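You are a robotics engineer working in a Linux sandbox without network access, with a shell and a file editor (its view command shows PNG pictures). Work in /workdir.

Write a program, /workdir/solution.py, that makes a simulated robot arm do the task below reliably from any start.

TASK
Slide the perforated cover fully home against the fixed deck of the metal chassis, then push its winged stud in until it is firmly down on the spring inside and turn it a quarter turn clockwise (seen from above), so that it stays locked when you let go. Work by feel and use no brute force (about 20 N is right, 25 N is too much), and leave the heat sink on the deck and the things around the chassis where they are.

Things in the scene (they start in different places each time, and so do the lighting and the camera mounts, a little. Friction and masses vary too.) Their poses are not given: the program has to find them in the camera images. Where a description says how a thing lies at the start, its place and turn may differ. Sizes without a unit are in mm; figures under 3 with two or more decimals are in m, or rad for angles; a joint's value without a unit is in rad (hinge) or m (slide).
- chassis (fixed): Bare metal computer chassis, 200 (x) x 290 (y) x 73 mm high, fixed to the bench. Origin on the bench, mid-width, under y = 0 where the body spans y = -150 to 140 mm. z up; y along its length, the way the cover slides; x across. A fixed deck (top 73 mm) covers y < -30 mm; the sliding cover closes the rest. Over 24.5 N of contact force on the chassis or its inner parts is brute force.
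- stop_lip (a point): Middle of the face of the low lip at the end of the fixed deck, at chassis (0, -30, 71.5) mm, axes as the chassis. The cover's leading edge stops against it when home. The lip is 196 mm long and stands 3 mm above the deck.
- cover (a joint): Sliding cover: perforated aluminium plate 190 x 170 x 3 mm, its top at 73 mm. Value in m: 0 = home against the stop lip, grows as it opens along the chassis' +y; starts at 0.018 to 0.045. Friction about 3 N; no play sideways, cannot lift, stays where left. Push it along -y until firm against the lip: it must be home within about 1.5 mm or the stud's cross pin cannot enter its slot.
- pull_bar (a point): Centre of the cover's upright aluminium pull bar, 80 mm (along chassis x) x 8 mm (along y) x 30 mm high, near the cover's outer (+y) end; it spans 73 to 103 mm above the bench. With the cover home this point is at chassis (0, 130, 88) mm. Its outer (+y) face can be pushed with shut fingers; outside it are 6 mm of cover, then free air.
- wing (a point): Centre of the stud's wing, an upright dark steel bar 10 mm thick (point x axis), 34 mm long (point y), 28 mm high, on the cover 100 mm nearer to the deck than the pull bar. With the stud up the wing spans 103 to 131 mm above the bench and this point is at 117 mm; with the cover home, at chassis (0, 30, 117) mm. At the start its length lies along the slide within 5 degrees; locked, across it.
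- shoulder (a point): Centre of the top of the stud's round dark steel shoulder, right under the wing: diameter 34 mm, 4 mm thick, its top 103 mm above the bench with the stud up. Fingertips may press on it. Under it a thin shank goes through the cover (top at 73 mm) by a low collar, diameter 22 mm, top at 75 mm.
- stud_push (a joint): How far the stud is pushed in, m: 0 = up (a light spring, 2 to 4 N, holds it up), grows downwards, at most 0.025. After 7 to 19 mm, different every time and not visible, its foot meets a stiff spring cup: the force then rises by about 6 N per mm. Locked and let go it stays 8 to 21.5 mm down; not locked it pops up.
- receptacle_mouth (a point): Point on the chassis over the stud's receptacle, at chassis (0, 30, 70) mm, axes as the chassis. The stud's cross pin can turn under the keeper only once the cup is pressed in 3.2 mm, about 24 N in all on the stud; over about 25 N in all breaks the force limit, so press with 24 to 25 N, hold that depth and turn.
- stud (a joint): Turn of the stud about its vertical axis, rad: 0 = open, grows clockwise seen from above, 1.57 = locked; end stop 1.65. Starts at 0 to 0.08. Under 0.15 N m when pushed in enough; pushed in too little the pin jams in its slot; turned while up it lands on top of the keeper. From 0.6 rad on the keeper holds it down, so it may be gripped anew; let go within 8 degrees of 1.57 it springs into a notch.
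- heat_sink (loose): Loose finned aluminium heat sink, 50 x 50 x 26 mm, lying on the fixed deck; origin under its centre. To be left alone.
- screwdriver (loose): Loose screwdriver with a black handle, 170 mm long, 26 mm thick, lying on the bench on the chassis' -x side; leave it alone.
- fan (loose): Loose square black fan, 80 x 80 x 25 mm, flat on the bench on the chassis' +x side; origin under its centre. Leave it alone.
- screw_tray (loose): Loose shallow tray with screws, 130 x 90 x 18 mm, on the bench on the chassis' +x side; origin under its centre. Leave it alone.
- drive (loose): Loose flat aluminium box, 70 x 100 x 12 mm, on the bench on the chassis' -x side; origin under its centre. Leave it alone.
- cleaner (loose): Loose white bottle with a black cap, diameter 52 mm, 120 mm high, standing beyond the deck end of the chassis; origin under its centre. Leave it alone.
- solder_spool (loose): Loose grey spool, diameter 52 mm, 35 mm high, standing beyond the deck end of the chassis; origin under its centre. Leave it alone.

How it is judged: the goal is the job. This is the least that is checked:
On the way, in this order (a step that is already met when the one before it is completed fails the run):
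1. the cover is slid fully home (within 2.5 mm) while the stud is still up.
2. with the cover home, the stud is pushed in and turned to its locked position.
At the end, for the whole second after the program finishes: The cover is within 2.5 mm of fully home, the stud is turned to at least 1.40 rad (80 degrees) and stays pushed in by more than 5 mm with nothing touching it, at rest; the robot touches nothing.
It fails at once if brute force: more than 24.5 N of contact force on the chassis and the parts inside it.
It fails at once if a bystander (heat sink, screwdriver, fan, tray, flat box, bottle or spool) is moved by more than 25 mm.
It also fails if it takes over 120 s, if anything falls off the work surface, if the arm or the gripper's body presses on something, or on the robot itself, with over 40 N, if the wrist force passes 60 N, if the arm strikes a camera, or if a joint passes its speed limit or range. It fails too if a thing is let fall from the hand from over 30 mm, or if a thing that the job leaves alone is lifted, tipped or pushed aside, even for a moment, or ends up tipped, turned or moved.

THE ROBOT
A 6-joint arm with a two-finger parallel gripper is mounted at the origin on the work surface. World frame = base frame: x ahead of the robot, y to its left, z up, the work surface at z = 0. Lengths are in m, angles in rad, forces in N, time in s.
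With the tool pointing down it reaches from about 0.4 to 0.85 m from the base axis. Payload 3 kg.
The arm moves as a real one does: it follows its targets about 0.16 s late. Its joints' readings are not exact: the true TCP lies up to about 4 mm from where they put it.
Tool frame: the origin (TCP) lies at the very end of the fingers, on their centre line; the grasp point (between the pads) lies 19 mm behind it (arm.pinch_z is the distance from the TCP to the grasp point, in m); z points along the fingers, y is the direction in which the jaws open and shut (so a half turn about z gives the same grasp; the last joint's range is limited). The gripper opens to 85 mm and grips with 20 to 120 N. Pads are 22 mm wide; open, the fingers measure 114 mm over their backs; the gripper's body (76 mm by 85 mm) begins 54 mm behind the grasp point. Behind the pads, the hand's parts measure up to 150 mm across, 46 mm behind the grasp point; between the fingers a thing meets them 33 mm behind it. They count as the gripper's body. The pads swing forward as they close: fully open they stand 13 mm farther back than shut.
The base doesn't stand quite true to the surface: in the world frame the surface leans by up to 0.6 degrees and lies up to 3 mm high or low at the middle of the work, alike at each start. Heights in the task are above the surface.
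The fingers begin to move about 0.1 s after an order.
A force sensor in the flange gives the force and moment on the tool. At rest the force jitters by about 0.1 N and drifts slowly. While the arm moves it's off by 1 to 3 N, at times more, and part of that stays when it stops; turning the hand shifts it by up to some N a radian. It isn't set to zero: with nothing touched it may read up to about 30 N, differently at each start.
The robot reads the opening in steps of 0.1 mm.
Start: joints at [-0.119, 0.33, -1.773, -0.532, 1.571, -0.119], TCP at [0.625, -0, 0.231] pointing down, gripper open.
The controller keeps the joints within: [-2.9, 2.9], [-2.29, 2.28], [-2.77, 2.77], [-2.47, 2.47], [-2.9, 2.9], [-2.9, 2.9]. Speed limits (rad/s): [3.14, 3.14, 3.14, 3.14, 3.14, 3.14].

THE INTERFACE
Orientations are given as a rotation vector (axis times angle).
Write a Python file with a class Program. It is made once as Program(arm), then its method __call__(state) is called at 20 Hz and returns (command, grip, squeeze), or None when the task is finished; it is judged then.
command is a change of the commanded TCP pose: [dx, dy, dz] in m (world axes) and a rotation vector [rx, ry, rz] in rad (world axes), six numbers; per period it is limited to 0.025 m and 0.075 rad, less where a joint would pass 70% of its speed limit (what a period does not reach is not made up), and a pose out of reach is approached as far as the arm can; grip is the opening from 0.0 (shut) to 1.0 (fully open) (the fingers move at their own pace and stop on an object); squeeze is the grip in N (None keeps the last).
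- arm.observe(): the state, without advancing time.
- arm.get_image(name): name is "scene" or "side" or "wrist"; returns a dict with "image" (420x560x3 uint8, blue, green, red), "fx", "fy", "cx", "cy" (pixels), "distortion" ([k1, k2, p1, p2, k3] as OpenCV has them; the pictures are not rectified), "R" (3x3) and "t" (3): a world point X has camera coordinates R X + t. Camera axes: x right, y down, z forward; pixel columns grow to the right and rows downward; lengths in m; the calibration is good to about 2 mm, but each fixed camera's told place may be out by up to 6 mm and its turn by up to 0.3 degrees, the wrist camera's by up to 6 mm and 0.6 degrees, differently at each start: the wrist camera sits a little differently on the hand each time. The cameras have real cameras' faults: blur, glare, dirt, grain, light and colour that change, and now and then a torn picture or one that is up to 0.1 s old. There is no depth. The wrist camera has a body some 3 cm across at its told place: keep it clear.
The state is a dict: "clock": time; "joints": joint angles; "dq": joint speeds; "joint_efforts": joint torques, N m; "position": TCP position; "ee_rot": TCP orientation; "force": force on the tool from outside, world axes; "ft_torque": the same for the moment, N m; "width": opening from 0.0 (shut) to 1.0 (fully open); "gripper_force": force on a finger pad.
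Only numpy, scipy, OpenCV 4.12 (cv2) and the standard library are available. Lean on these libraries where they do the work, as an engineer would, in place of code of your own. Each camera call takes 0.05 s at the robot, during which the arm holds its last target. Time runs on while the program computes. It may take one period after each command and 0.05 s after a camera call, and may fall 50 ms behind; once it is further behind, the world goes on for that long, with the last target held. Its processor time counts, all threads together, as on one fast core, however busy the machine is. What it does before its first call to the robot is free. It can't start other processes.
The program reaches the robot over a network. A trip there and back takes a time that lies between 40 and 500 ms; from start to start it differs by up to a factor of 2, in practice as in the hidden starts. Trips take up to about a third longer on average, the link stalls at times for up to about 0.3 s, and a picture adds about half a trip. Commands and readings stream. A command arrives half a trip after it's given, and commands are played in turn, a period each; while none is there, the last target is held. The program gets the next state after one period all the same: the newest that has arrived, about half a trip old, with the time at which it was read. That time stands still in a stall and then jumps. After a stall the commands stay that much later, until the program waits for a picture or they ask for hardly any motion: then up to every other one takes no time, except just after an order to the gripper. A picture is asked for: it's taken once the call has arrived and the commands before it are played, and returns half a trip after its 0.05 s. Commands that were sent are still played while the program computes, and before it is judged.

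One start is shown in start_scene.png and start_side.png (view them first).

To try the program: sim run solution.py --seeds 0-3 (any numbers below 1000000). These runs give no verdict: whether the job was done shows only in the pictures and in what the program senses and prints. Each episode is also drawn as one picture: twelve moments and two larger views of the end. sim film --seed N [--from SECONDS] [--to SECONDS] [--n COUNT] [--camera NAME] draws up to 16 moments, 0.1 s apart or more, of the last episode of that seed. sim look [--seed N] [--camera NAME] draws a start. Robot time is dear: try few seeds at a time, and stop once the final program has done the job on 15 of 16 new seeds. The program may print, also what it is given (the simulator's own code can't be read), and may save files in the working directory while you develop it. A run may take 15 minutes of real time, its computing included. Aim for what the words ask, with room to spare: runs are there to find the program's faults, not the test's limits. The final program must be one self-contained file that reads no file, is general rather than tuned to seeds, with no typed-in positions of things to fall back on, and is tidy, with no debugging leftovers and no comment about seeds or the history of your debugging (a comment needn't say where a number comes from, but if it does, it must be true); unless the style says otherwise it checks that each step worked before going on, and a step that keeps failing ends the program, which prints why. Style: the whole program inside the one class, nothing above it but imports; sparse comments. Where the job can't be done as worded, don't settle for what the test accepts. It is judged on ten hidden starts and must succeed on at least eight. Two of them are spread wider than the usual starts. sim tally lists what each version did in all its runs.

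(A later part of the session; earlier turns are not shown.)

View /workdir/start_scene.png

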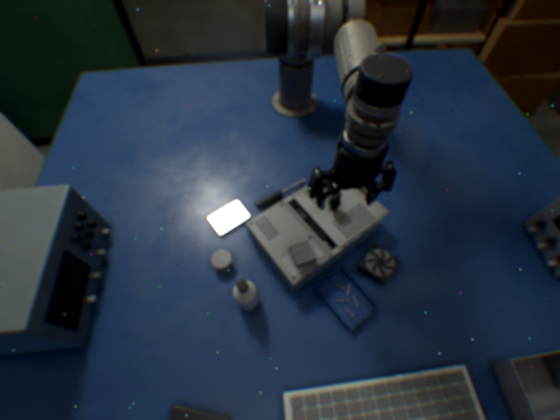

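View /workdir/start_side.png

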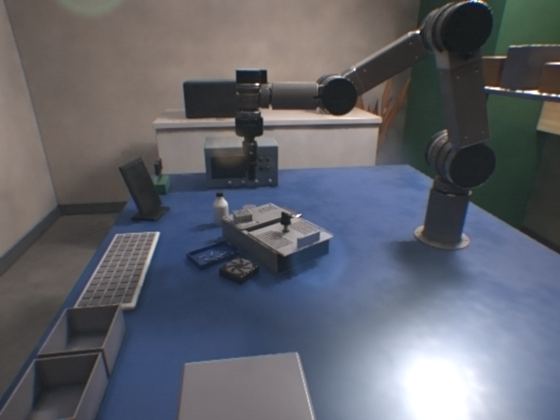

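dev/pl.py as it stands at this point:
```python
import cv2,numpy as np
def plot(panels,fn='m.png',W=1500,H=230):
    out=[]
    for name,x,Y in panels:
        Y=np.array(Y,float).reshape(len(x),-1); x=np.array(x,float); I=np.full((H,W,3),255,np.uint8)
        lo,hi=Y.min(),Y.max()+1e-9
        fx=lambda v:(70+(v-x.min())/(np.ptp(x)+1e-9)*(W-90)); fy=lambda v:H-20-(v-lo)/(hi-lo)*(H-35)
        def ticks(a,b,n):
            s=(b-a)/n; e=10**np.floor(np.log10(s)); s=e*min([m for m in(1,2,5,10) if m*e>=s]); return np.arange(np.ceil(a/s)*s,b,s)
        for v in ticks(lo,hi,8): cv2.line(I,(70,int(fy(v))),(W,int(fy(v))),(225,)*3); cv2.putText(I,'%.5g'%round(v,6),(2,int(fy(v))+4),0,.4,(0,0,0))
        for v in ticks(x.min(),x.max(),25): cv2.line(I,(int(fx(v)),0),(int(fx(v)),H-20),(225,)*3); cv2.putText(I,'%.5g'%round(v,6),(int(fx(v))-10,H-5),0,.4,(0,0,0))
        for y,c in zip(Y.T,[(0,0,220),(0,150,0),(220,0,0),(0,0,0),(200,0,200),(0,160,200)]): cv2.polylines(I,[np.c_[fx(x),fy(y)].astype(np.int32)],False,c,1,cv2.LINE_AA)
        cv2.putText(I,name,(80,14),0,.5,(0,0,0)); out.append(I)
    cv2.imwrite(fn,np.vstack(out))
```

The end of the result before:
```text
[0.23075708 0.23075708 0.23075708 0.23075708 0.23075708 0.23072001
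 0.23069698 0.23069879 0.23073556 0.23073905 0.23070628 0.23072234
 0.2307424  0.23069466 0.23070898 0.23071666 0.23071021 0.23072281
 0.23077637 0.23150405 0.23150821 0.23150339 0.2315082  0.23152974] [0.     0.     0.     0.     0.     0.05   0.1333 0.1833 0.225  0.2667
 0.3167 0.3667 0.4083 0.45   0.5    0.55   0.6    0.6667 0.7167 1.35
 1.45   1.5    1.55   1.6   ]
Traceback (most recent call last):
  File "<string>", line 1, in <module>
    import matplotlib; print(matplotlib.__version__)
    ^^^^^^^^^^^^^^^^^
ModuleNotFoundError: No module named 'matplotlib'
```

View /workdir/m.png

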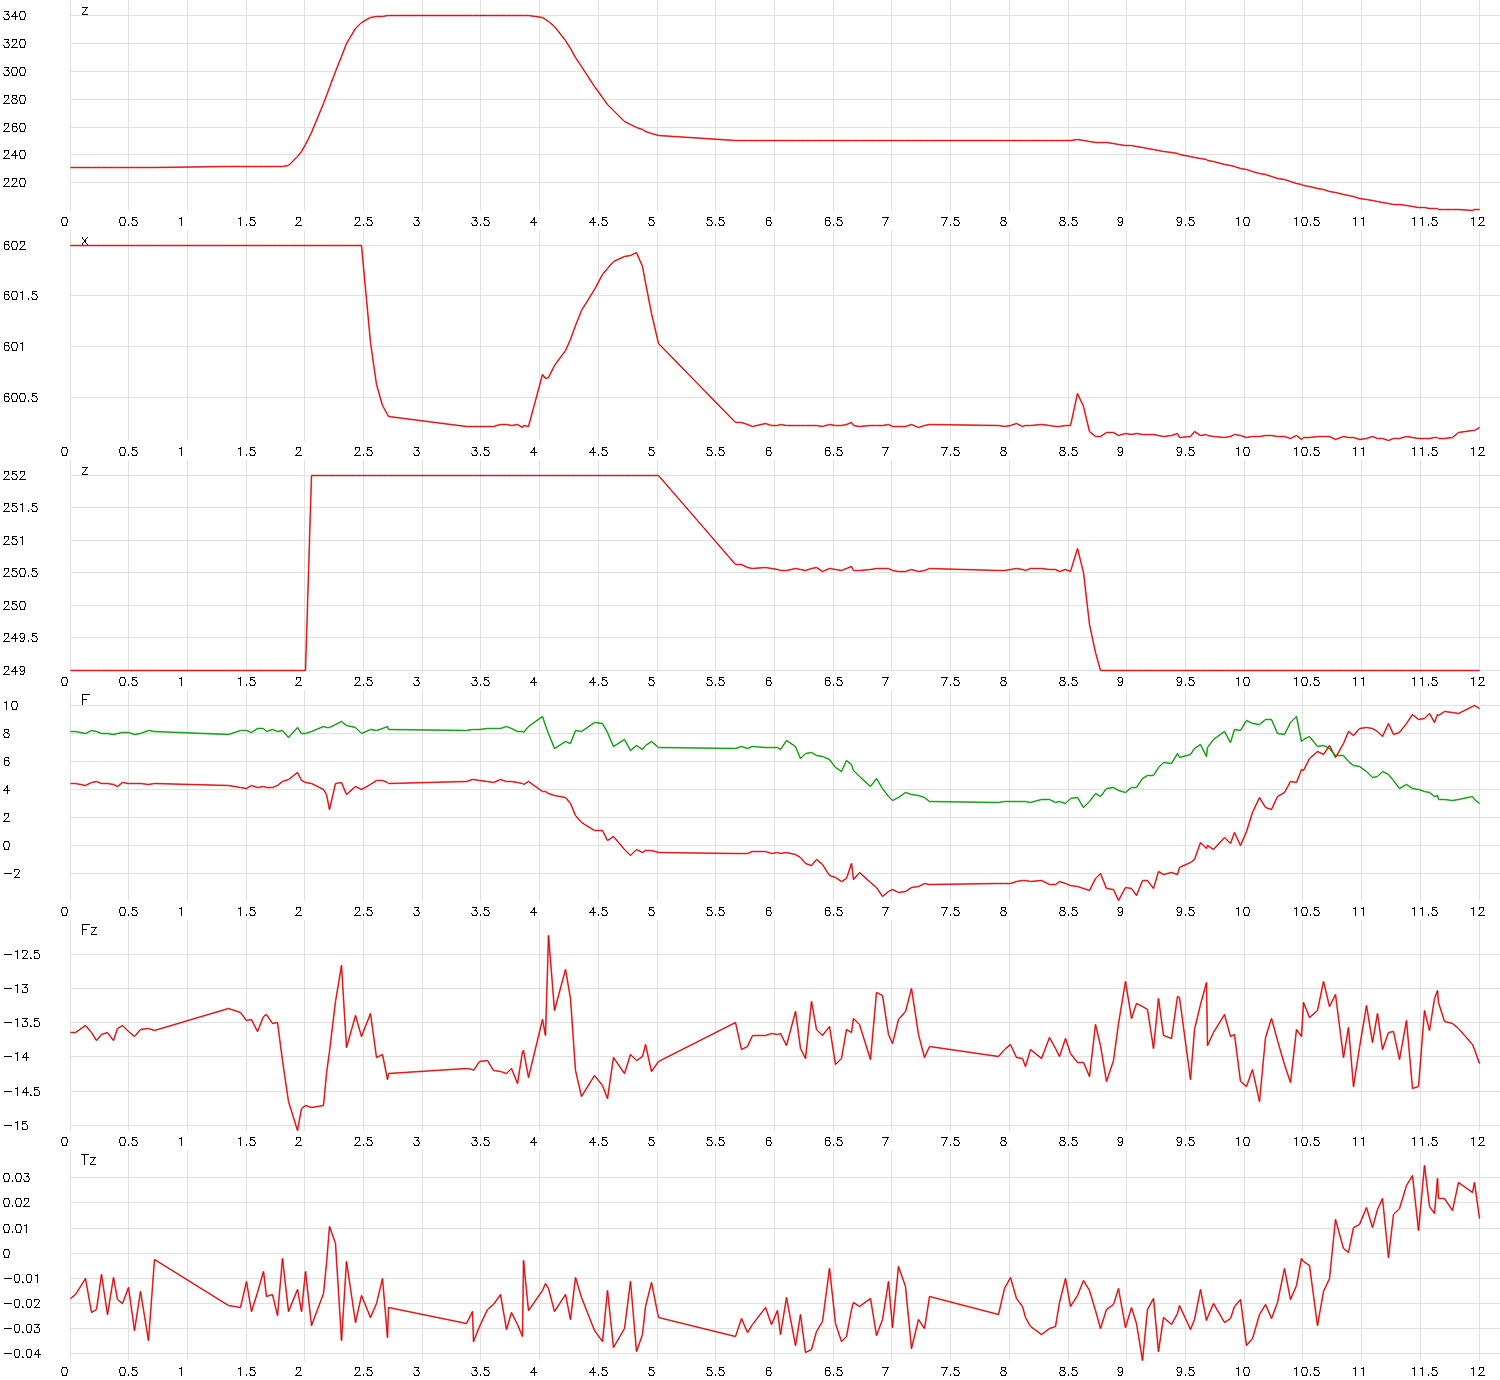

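```bash
cd /workdir; cat > solution.py <<'E'
import cv2
import numpy as np
from scipy.optimize import least_squares
from scipy.spatial import cKDTree
from scipy.spatial.transform import Rotation


class Program:
    """Slides the cover home and locks its stud. Each step is a generator of TCP commands."""

    class Failed(Exception):
        pass

    # Part geometry in m: chassis axes, cover home, heights from the cover's top.
    TOP = 0.073
    PITCH = 0.0085
    PANEL = (np.mgrid[0:7, 0:12, 0:1].reshape(3, -1).T - (3, 5.5, 0)) * PITCH
    COVER_HOLES = np.vstack([PANEL + (-0.058, 0.05, 0), PANEL + (0.058, 0.05, 0)])
    DECK_HOLES = (np.mgrid[0:8, 0:4, 0:1].reshape(3, -1).T - (3.5, 1.5, 0)) * PITCH + (-0.055, -0.115, 0)
    STUD_Y = 0.030
    BAR_FACE_Y = 0.134
    SHOULDER_Z = 0.030
    WING_TOP_Z = 0.058

    DT = 0.05
    DOWN = Rotation.from_rotvec([np.pi, 0, 0])

    def __init__(self, arm):
        cv2.setNumThreads(1)
        self.arm = arm
        self.state = arm.observe()
        self.target = np.array(self.state["position"])
        self.yaw = self.hand_yaw()
        self.grip, self.squeeze = 1.0, 40.0
        self.delays = []
        self.views = []
        self.mount = None
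        self.axes = self.origin = self.gap = None
        self.steps = self.job()

    def __call__(self, state):
        self.state = state
        command = next(self.steps, None)
        return None if command is None else (command, self.grip, self.squeeze)

    def job(self):
        try:
            yield from self.find_cover()
            yield from self.close_cover()
            yield from self.lock_stud()
            print("Done: cover home, stud locked.")
        except self.Failed as reason:
            print(f"Stopped: {reason}.")

    # ---- motion ----

    def hand_yaw(self):
        x = Rotation.from_rotvec(self.state["ee_rot"]).apply([1, 0, 0])
        return np.arctan2(x[1], x[0])

    def step(self, shift=(0, 0, 0), turn=0.0):
        self.target = self.target + shift
        self.yaw += turn
        return np.r_[shift, 0, 0, turn]

    def move(self, position, yaw=None, speed=0.15):
        shift = position - self.target
        turn = 0.0 if yaw is None else yaw - self.yaw
        periods = int(max(np.linalg.norm(shift) / speed, abs(turn) / 0.85) / self.DT) + 3
        for share in np.diff(-np.cos(np.linspace(0, np.pi, periods + 1)) / 2):
            yield self.step(shift * share, turn * share)

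    def settle(self, seconds=0.25):
        """Holds still until the readings show the effect of the last command."""
        until = self.state["clock"] + seconds + np.median(self.delays)
        while self.state["clock"] < until or np.abs(self.state["dq"]).max() > 0.01 and self.state["clock"] < until + 1:
            yield self.step()

    def wrench(self):
        return np.r_[self.state["force"], self.state["ft_torque"]]

    def mean_wrench(self, count=6):
        readings = {}
        while len(readings) < count:
            readings[self.state["clock"]] = self.wrench()
            yield self.step()
        return np.mean(list(readings.values()), axis=0)

    def on_cover(self, x, y, z):
        return self.origin + self.axes.apply([x, y, z])

    def wing_yaw(self):
        """Hand yaw that grips the open wing and leaves the last joint room for the turn."""
        along = self.axes.apply([0, 1, 0])
        lowest = np.arctan2(self.origin[1], self.origin[0]) - 0.65
        return lowest + (np.arctan2(along[1], along[0]) - lowest) % np.pi

    # ---- vision ----

    def snap(self):
        for _ in range(9):
            yield self.step()
        asked = self.state["clock"]
        view = dict(self.arm.get_image("wrist"))
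        self.state = self.arm.observe()
        self.delays.append(self.state["clock"] - asked)
        view["K"] = np.array([[view["fx"], 0, view["cx"]], [0, view["fy"], view["cy"]], [0, 0, 1]])
        view["eye"] = -view["R"].T @ view["t"]
        view["hand"] = Rotation.from_rotvec(self.state["ee_rot"])
        view["tcp"] = np.array(self.state["position"])
        return view

    def dark_spots(self, view):
        """Hole-sized dark spots, as undistorted rays (x/z, y/z)."""
        size = 0.0016 * view["fx"] / (view["eye"][2] - self.TOP)
        grey = cv2.cvtColor(view["image"], cv2.COLOR_BGR2GRAY).astype(np.float32)
        around = cv2.GaussianBlur(grey, (0, 0), 1.5 * size)
        dip = around - cv2.GaussianBlur(grey, (0, 0), 0.8 * size)
        peaks = (dip == cv2.dilate(dip, np.ones((5, 5)))) & (dip > 0.008 * (around + 20))
        y, x = np.argwhere(peaks[3:-3, 3:-3]).T + 3
        xx = dip[y, x + 1] + dip[y, x - 1] - 2 * dip[y, x]
        yy = dip[y + 1, x] + dip[y - 1, x] - 2 * dip[y, x]
        xy = (dip[y + 1, x + 1] + dip[y - 1, x - 1] - dip[y + 1, x - 1] - dip[y - 1, x + 1]) / 4
        rounded = xx * yy - xy**2 > 0.2 * (xx + yy) ** 2
        if not rounded.any():
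            return np.empty((0, 2))
        x, y, xx, yy = x[rounded], y[rounded], xx[rounded], yy[rounded]
        pixels = np.c_[x - (dip[y, x + 1] - dip[y, x - 1]) / (2 * xx), y - (dip[y + 1, x] - dip[y - 1, x]) / (2 * yy)]
        return cv2.undistortPoints(pixels[:, None], view["K"], view["distortion"])[:, 0]

    @staticmethod
    def warp(homography, points):
        return cv2.perspectiveTransform(np.ascontiguousarray(points[None, :, :2]), homography)[0]

    def place_grids(self, spots):
        """Homography that lays the cover's holes on spots in the world plane, or None."""
        tree = cKDTree(spots)
        pairs = tree.query_pairs(1.12 * self.PITCH, output_type="ndarray")
        links = (spots[pairs[:, 0]] - spots[pairs[:, 1]]) @ (1, 1j) / self.PITCH
        links = links[abs(links) > 0.88]
        if len(links) < 80:
            return None
        links = links[abs(np.angle(links**4 / np.sum(links**4))) < 0.6]
        unit = np.mean(links**4) ** 0.25
        holes = self.COVER_HOLES[:, :2]
        guesses = []
        for way in (unit, 1j * unit):
            turned = holes @ [[way.real, way.imag], [-way.imag, way.real]]
            shifts = (spots[:, None] - turned).reshape(-1, 2)
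            votes = cKDTree(shifts).query_ball_point(shifts[::5], 0.002, return_length=True)
            guesses.append((votes.max(), turned + shifts[::5][votes.argmax()]))
        placed = max(guesses, key=lambda guess: guess[0])[1]
        for reach in (0.003, 0.0015, 0.001):
            miss, nearest = tree.query(placed)
            found = miss < reach
            if found.sum() < 50:
                return None
            homography = cv2.findHomography(holes[found], spots[nearest[found]])[0]
            placed = self.warp(homography, holes)
        slips = [homography @ [[1, 0, i * self.PITCH], [0, 1, j * self.PITCH], [0, 0, 1]]
                 for i in (0, -1, 1) for j in (0, -1, 1)]
        return max(slips, key=lambda slip: np.sum(tree.query(self.warp(slip, holes))[0] < 0.001))

    def read_view(self, view):
        """Adds the cover's middle, holes and gap as far as seen; true if all are certain."""
        rays = self.dark_spots(view)
        sights = np.c_[rays, np.ones(len(rays))] @ view["R"]
        spots = (view["eye"] + sights * (self.TOP - view["eye"][2]) / sights[:, 2:])[:, :2]
        homography = self.place_grids(spots)
        if homography is None:
            return False
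        holes, deck = self.COVER_HOLES[:, :2], self.DECK_HOLES[:, :2]
        view["middle"] = self.warp(homography, holes).mean(axis=0)
        local = self.warp(np.linalg.inv(homography), spots)
        # The cover's holes look the same after a half turn; the deck's holes tell which end is which.
        gaps = np.arange(-0.004, 0.065, 0.001)
        options = []
        for points in (local, 2 * holes.mean(axis=0) - local):
            tree = cKDTree(points)
            miss, nearest = tree.query(deck - gaps[:, None, None] * (0, 1))
            scores = np.clip(1 - (miss / 0.0025) ** 2, 0, 1).sum(axis=1)
            best = scores.argmax()
            options.append((scores[best], tree, miss[best] < 0.0025, (deck - points[nearest[best]])[:, 1]))
        _, tree, on_deck, offsets = max(options, key=lambda option: option[0])
        miss, nearest = tree.query(holes)
        found = miss < 0.0008
        grids = found.reshape(2, 7, 12)
        if grids.sum(axis=(0, 1)).min() < 3 or grids.sum(axis=(1, 2)).min() < 20:
            return False
        if on_deck.reshape(8, 4).sum(axis=0).min() < 2:
            return False
        view.update(holes=self.COVER_HOLES[found], rays=rays[nearest[found]], gap=np.median(offsets[on_deck]))
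        return True

    def fit_views(self):
        """Fits the chassis pose and the camera's seat on the hand to all the views."""
        first = self.views[0]
        told_turn = first["hand"].inv() * Rotation.from_matrix(first["R"].T)
        told_place = first["hand"].inv().apply(first["eye"] - first["tcp"])
        _, turn, place = cv2.solvePnP(first["holes"] + (0, first["gap"], 0), first["rays"], np.eye(3), None)
        turn = Rotation.from_matrix(first["R"].T) * Rotation.from_rotvec(turn.ravel())
        start = np.r_[np.zeros(3), first["R"].T @ place.ravel() + first["eye"], np.zeros(6)]

        def unpack(x):
            return Rotation.from_rotvec(x[:3]) * turn, x[3:6], Rotation.from_rotvec(x[6:9]) * told_turn, told_place + x[9:]

        def errors(x):
            axes, origin, seat_turn, seat_place = unpack(x)
            parts = [x[6:9] / 0.008, x[9:] / 0.004, [(origin[2] - self.TOP) / 0.003]]
            for view in self.views:
                world = origin + axes.apply(view["holes"] + (0, view["gap"], 0))
                seen = seat_turn.inv().apply(view["hand"].inv().apply(world - view["tcp"]) - seat_place)
                parts.append((seen[:, :2] / seen[:, 2:] - view["rays"]).ravel() / 0.005)
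            return np.concatenate(parts)

        self.fit = fit = least_squares(errors, start, method="lm")
        self.axes, self.origin, *self.mount = unpack(fit.x)
        self.gap = self.views[-1]["gap"]

    def look(self, position, yaw):
        yield from self.move(position, yaw)
        view = yield from self.snap()
        if self.read_view(view):
            self.views.append(view)
            self.fit_views()
        return view

    # ---- the job ----

    def find_cover(self):
        above = self.target + (0, 0, 0.11)
        for dx, dy, yaw in ((0, 0, 0), (-0.06, 0.13, 0), (-0.06, -0.13, 0), (0.08, 0, 0.8), (-0.1, 0, -0.8)):
            view = yield from self.look(above + (dx - 0.04, dy, 0), yaw)
            if not self.views and "middle" in view:
                yield from self.look(np.r_[view["middle"] - (0.03, 0), above[2]], yaw)
            if self.views:
                break
        else:
            raise self.Failed("the cover's holes were not found")
        self.open_yaw = self.wing_yaw()
        for turn in (np.pi / 2, 0):
            yield from self.look(self.on_cover(0, 0.0, 0.17), self.open_yaw - turn)

    def close_cover(self):
        slide = -self.axes.apply([0, 1, 0])
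        self.grip = 0.0
        start = self.on_cover(0, self.BAR_FACE_Y + self.gap + 0.011 + 0.012, 0.013)
        yield from self.move(start + (0, 0, 0.07), self.open_yaw)
        yield from self.move(start, speed=0.07)
        yield from self.move(start + slide * 0.004, speed=0.02)
        yield from self.settle()
        zero = yield from self.mean_wrench()
        travel = 0
        while (zero - self.wrench())[:3] @ slide < 8 and travel < self.gap + 0.008 + 0.008:
            v = 0.012 if travel < self.gap + 0.008 - 0.004 else 0.0015
            travel += v * self.DT
            yield self.step(slide * v * self.DT)
        print("push", travel - self.gap - 0.008, self.state["clock"])
        yield from self.move(self.target - slide * 0.01, speed=0.03)
        yield from self.move(self.target + (0, 0, 0.08))
        self.grip = 1.0
        yield from self.look(self.on_cover(0, self.STUD_Y, 0.15), self.open_yaw - np.pi / 2)
        yield from self.look(self.on_cover(0, self.STUD_Y, 0.15), self.open_yaw)

    def lock_stud(self):
        self.grip = 0.35
        yield from self.move(self.on_cover(0, self.STUD_Y, 0.075), self.open_yaw - 0.03)
        yield from self.move(self.on_cover(0, self.STUD_Y, self.SHOULDER_Z + 0.008), speed=0.04)
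        yield from self.settle()
        zero = yield from self.mean_wrench()
        self.grip = 0.15
        yield from self.settle(0.6)
        print("pregrip", self.state["clock"], (yield from self.mean_wrench()) - zero)
        while (self.wrench() - zero)[2] < 7:
            yield self.step((0, 0, -0.0001))
        for _ in range(12):
            yield from self.settle()
            w = (yield from self.mean_wrench()) - zero
            print(self.state["clock"], self.target[2], self.state["position"][2], w)
            if self.grip > 0:
                self.grip = 0
                self.squeeze = 20
                yield from self.settle()
                continue
            if w[2] > 20: break
            yield from self.move(self.target - (0, 0, 0.0003))
        yield from self.move(self.target + (0, 0, 0.004), speed=0.003)
        self.grip = 0.35
        yield from self.settle()
        yield from self.move(self.target + (0, 0, 0.06), speed=0.04)
E
cat > dev/tail.py <<'E'

import pickle, time
np.set_printoptions(precision=4, suppress=True, linewidth=200)
Base = Program
class Program(Base):
    def __init__(s, arm):
        s.log=[]; s.pics=[]; super().__init__(arm)
    def snap(s):
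        v = yield from super().snap(); s.pics.append(v); return v
    def read_view(s, v):
        r = super().read_view(v)
        if not r: print('  view rejected', round(s.state['clock'],1), 'middle' in v)
        return r
    def fit_views(s):
        super().fit_views(); v=s.views[-1]
        print('  view t=%.1f n=%d gap=%.2f'%(s.state['clock'],len(v['holes']),s.gap*1000), s.on_cover(0,.03,0)*1000, s.axes.as_rotvec(), s.mount[1]*1000)
    def __call__(s, st):
        r = super().__call__(st)
        s.log.append(dict(st, target=s.target.copy(), yaw=s.yaw, hyaw=s.hand_yaw(), grip=s.grip))
        if r is None:
            fn='data/run_%d.pkl'%(time.time()*1000%1e8); print(fn, 'delay', np.median(s.delays))
            pickle.dump(dict(log=s.log,pics=s.pics,axes=s.axes,origin=s.origin,mount=s.mount),open(fn,'wb'))
        return r
E
cat > dev/go.sh <<'E'
cd /workdir; cat solution.py dev/tail.py > dev/logged.py; sim run dev/logged.py --seeds $1
E
cat > dev/p1.py <<'E'
from pl import *
import pickle,sys
D=pickle.load(open(sys.argv[1],'rb')); a,b=map(float,sys.argv[2:4])
L=[s for s in D['log'] if a<=s['clock']<=b]
g=lambda k:np.array([s[k] for s in L]); t=g('clock'); A=D['axes'].inv()
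P=A.apply(g('position')-D['origin'])*1000; T=A.apply(g('target')-D['origin'])*1000
F=A.apply(g('force')); F-=F[:5].mean(0); M=A.apply(g('ft_torque')); M-=M[:5].mean(0)
ax=int(sys.argv[4]) if len(sys.argv)>4 else 2
plot([('pos/target',t,np.c_[P[:,ax],T[:,ax]]),('pos-target',t,np.clip(P-T,-3,3)),('F',t,F),('Tz',t,M[:,2]),('yaw',t,np.c_[g('hyaw'),g('yaw')]),('width,gf',t,np.c_[np.clip(g('width')*85,0,30),g('gripper_force')]),('F vs pos',P[:,ax],F[:,ax])],H=200)
E
bash dev/go.sh 2
```

```text
seed 2: ran (61.99 s, 0.22 s of it while the program computed)
  peaks (forces smoothed over 0.04 s; joint_speed as a share of its limit): {'wrist_N': 27.29, 'joint_speed': 0.4}
  printed:
      view t=1.7 n=168 gap=25.37 [572.5839  36.1118  72.7352] [-0.0003  0.0107 -0.1818] [  68.901     2.9875 -141.8457]
      view t=3.6 n=167 gap=25.09 [580.7051  42.7358  72.5767] [ 0.0114  0.0068 -0.183 ] [  74.6739    2.0002 -142.7663]
      view rejected 6.6 True
    push 0.005837864548938629 19.525
      view t=23.6 n=168 gap=-0.18 [586.7045  40.3369  72.6432] [-0.0079 -0.0039 -0.1967] [  81.4893   -2.8625 -141.6322]
      view t=26.7 n=168 gap=-0.05 [577.9163  38.5704  72.956 ] [ 0.0079  0.0074 -0.1992] [  74.6354    4.3017 -141.873 ]
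    pregrip 30.8917 [-0.0579  0.0048  0.0159  0.006   0.0067  0.0053]
    44.4833 0.08665374201920277 0.08770590668234625 [-6.7885  1.1303 11.809   0.2516  1.5016  0.0128]
    46.35 0.08665374201920277 0.08767885824226508 [-11.2291   2.5631  12.3692   0.5228   2.5984  -0.0151]
    47.65 0.08635374201920278 0.08769729111637561 [-11.1963   2.4979  12.41     0.5255   2.5939  -0.0059]
    48.9333 0.08605374201920278 0.0871088069533015 [-12.0786   2.4773  14.8131   0.5269   2.8087  -0.0025]
    50.1417 0.08575374201920279 0.08714464827198716 [-12.0505   2.4512  14.7994   0.5234   2.7977  -0.013 ]
    51.4167 0.08545374201920279 0.08666843397348137 [-14.5782   2.7895  17.1315   0.5141   3.3527   0.0067]
    52.675 0.0851537420192028 0.08666034150315986 [-14.5975   2.8325  17.1703   0.5123   3.3512   0.0031]
    53.95 0.0848537420192028 0.0861312175895852 [-13.303    3.0401  19.3549   0.5354   3.064    0.0064]
    55.1583 0.08455374201920281 0.08612150391980884 [-13.4094   3.0633  19.3864   0.5285   3.0656   0.0082]
    56.4333 0.08425374201920281 0.08568231258149492 [-15.8907   2.8836  22.083    0.5282   3.6023   0.0077]
    Done: cover home, stud locked.
    data/run_88688037.pkl delay 0.5416000000000001
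seed 2 drawn, picture: /workdir/pics/film_3_2.png
1 run
```

```bash
cd /workdir; python3 dev/p1.py data/run_88688037.pkl 11 21 1; cp m.png m2.png; python3 dev/p1.py data/run_88688037.pkl 30 59; cat > dev/c.py <<'E'
import pickle,sys,numpy as np,cv2
from scipy.spatial.transform import Rotation
np.set_printoptions(precision=4,suppress=True)
D=pickle.load(open(sys.argv[1],'rb'))
for v in D['pics']: print(v['hand'].inv().apply(v['eye']-v['tcp']),(v['hand'].inv()*Rotation.from_matrix(v['R'].T)).as_rotvec())
I=[v['image'] for v in D['pics']]; I+=[0*I[0]]*(-len(I)%3)
cv2.imwrite('m3.png',np.vstack([np.hstack(I[i:i+3]) for i in range(0,len(I),3)]))
E
python3 dev/c.py data/run_88688037.pkl
```

View /workdir/m.png

View /workdir/m2.png

View /workdir/m3.png

View /workdir/pics/film_3_2.png

```text
[ 0.0689  0.003  -0.1414] [-0.2165 -0.2178  1.5602]
[ 0.0691  0.0043 -0.1428] [-0.2152 -0.2168  1.5616]
[ 0.0689  0.0033 -0.1414] [-0.2156 -0.2182  1.561 ]
[ 0.069   0.0028 -0.1423] [-0.2156 -0.2168  1.5595]
[ 0.0688  0.003  -0.1419] [-0.2162 -0.2177  1.5613]
```

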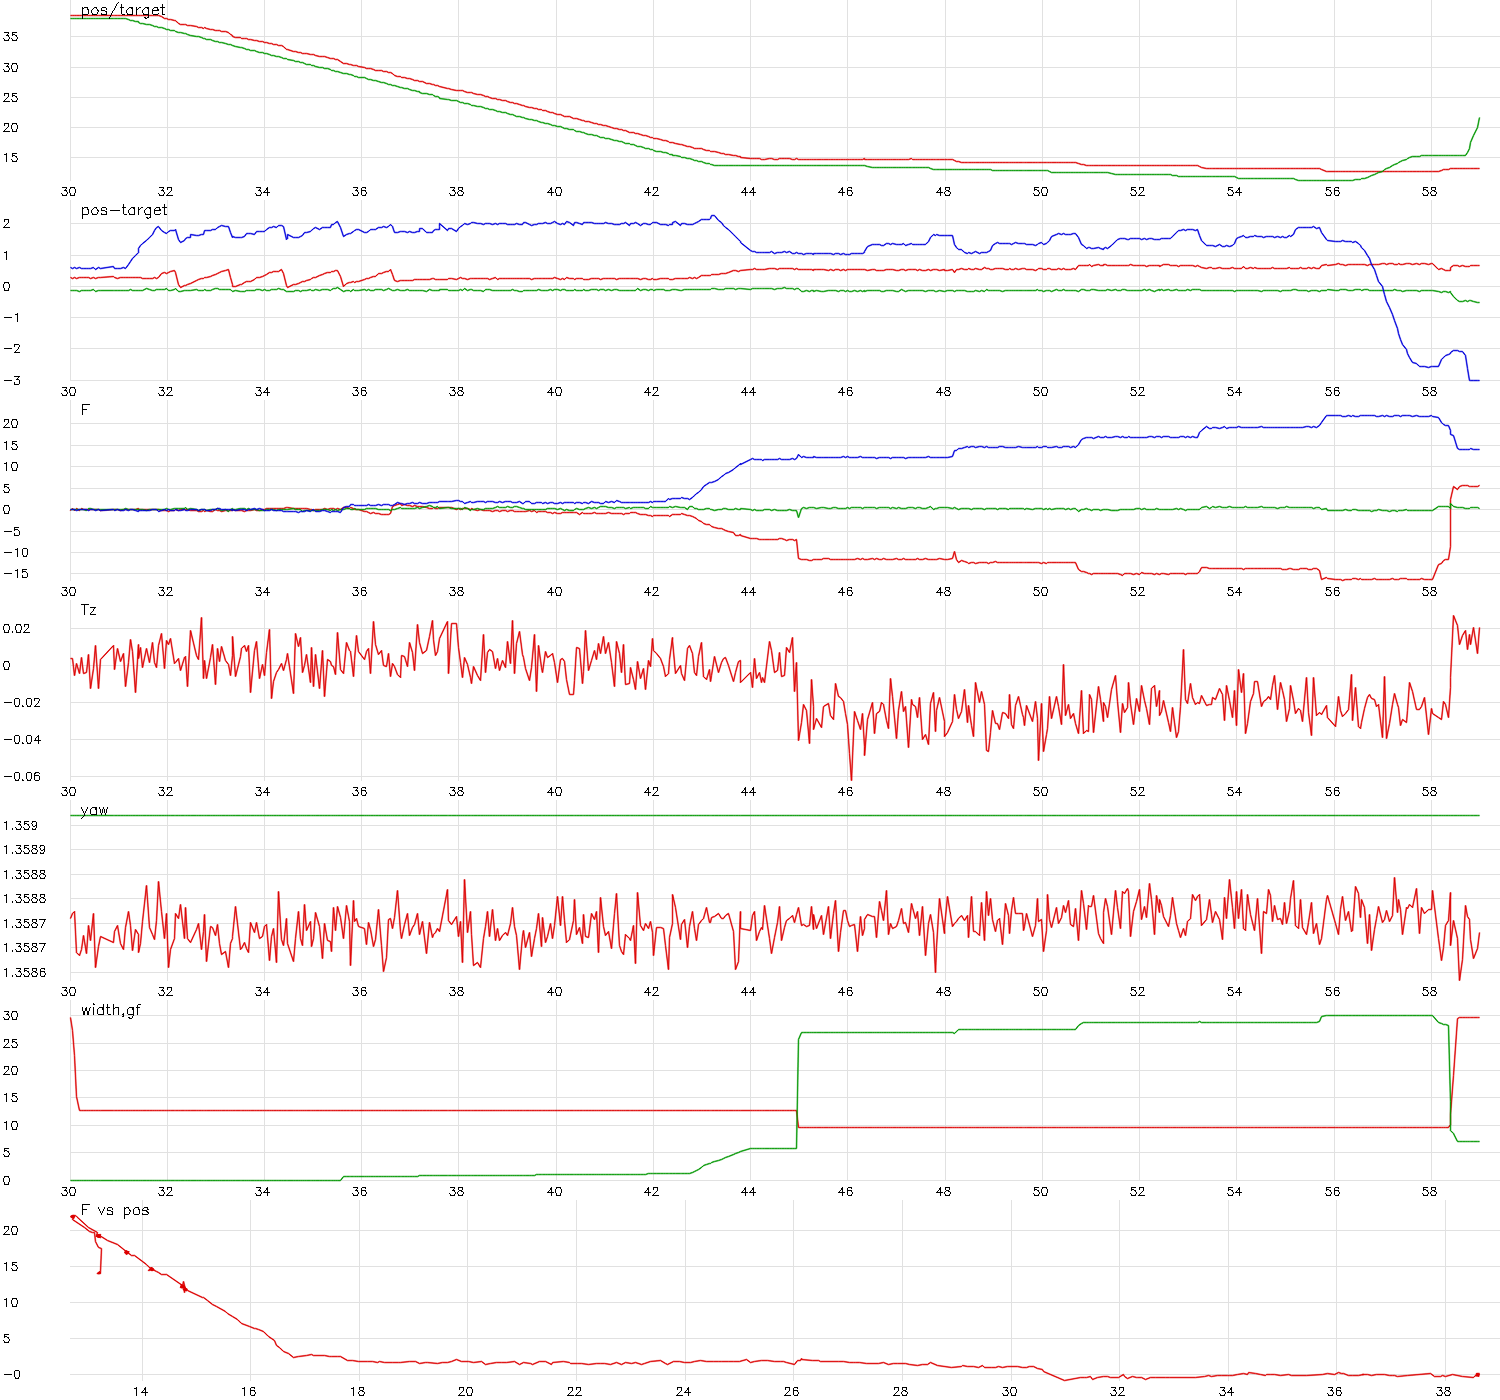

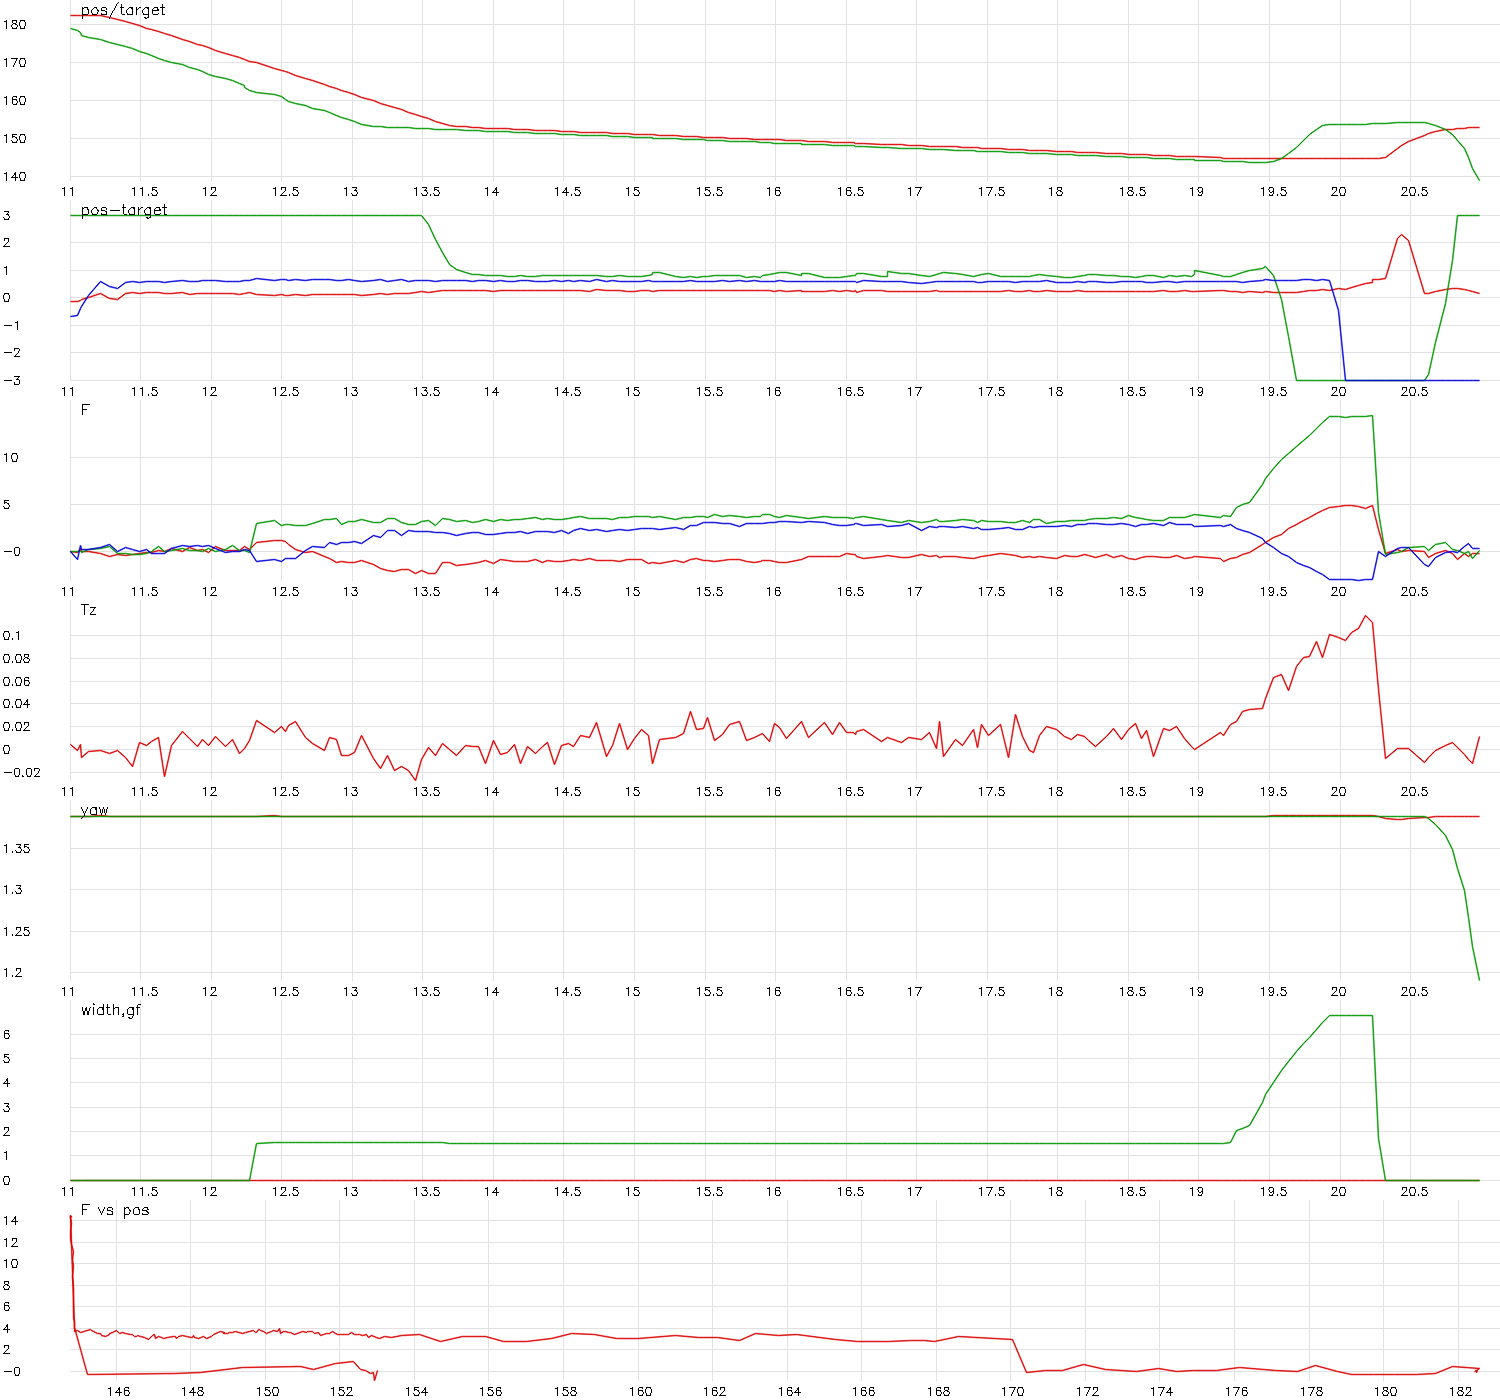

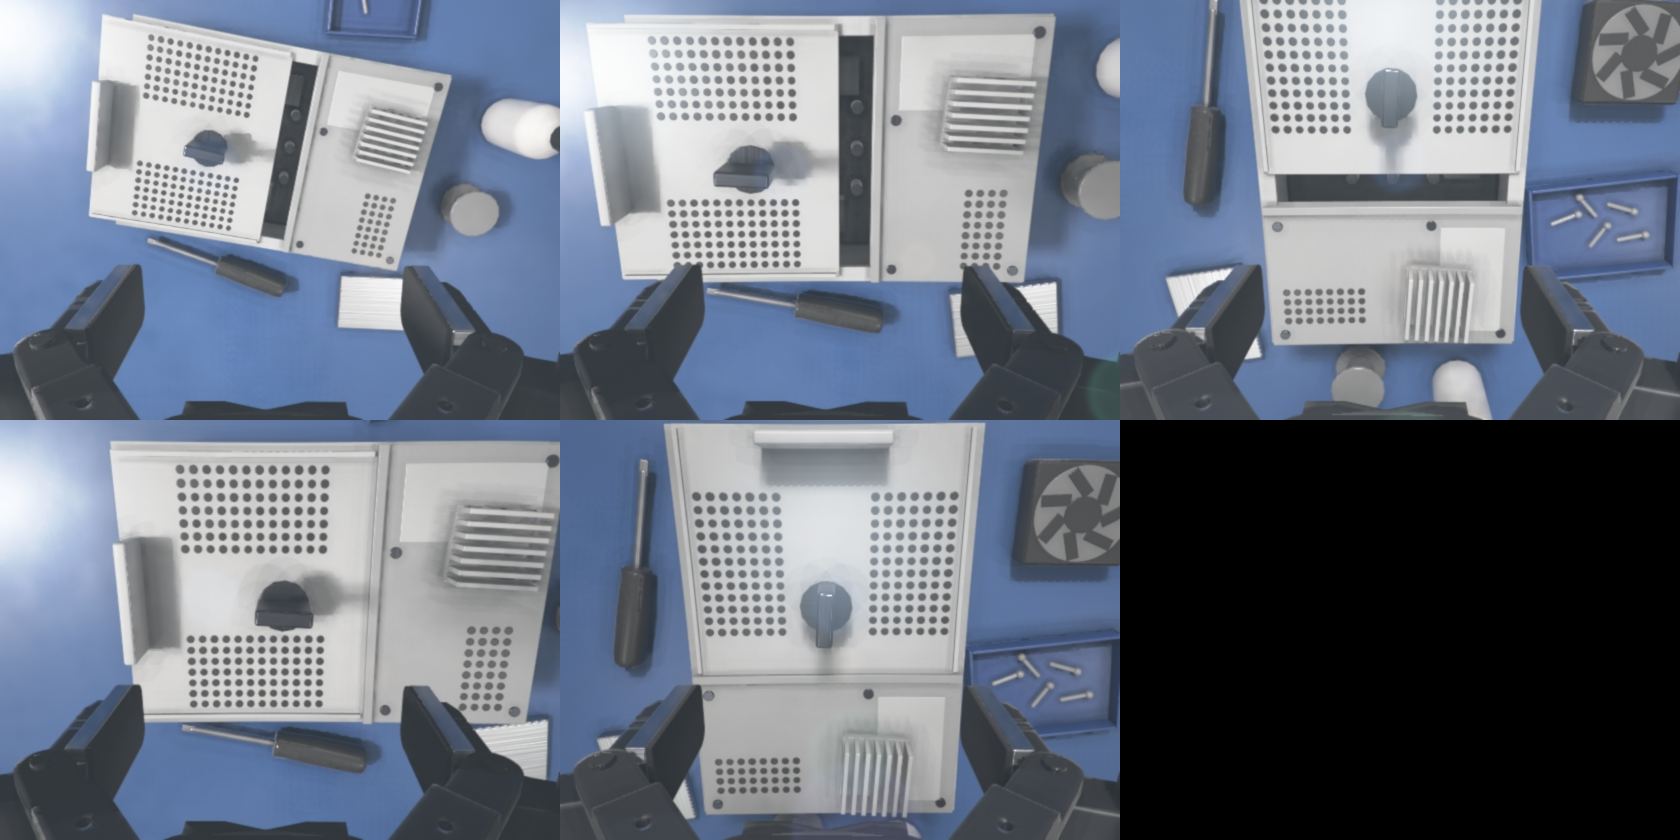

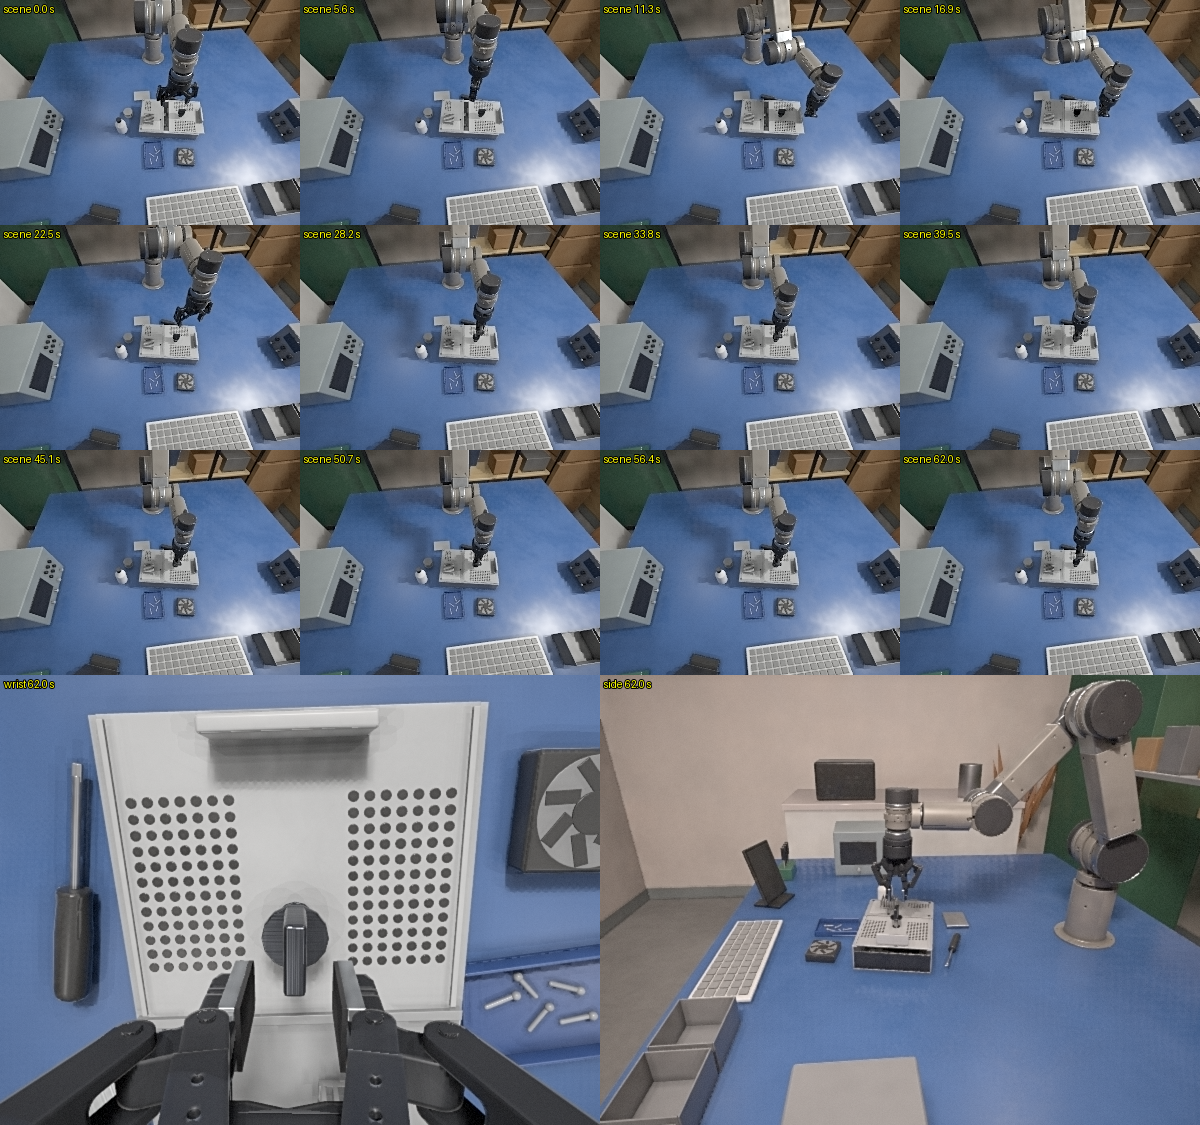

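```bash
cd /workdir; cat > dev/p2.py <<'E'
from pl import *
import pickle,sys
D=pickle.load(open(sys.argv[1],'rb')); a,b=map(float,sys.argv[2:4])
L=[s for s in D['log'] if a<=s['clock']<=b]
g=lambda k:np.array([s[k] for s in L]); t=g('clock')
q=g('joints'); e=g('joint_efforts'); print(q[0],e[0])
plot([('z',t,np.c_[g('position')[:,2],g('target')[:,2]]*1000),('q mrad (r g b k m y)',t,(q-q[0])*1000),('eff',t,e-e[:5].mean(0)),('F',t,g('force')-g('force')[0])],H=320)
E
python3 dev/p2.py data/run_88688037.pkl 42 59.3
cat > dev/f.py <<'E'
import sys,pickle; sys.path.insert(0,'.')
from solution import *
np.set_printoptions(precision=4,suppress=True,linewidth=200)
D=pickle.load(open(sys.argv[1],'rb'))
for v in D['pics']:
    if 'holes' not in v: continue
    X=v['holes']+(0,v['gap'],0)
    _,r,t=cv2.solvePnP(X,v['rays'],np.eye(3),None)
    e=cv2.projectPoints(X,r,t,np.eye(3),None)[0][:,0]-v['rays']
    A=Rotation.from_matrix(v['R'].T)*Rotation.from_rotvec(r.ravel())
    print(A.as_rotvec(),(v['R'].T@t.ravel()+v['eye']+A.apply([0,.03,0]))*1000,e.std()*430,v['tcp'],v['hand'].as_euler('xyz'))
E
python3 dev/f.py data/run_88688037.pkl
```

View /workdir/m.png

```text
[-0.06266078  0.52577196 -2.07822968 -1.03315393  1.57082843 -1.4213448 ] [  3.8857274   -8.53235944   0.27295893 -13.07999682  -1.96237437
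   1.32774344]
[ 0.0006  0.0109 -0.1818] [572.6349  36.1162  72.2134] 0.051807581954025766 [0.5849 0.0001 0.3411] [-3.1416  0.0004 -0.0003]
[ 0.0003  0.013  -0.1813] [572.6554  37.9255  71.8034] 0.09221499742096848 [0.5693 0.0062 0.2437] [-3.1416 -0.0005 -0.1819]
[ 0.0013  0.0103 -0.1824] [572.9693  37.6969  72.1745] 0.058550033485082226 [0.582  0.041  0.2234] [-3.1415 -0.0005 -0.1817]
[ 0.0035  0.0058 -0.1816] [578.4269  33.1886  72.3124] 0.060324019979487734 [0.5863 0.0406 0.2231] [-3.1412  0.      1.3871]
```

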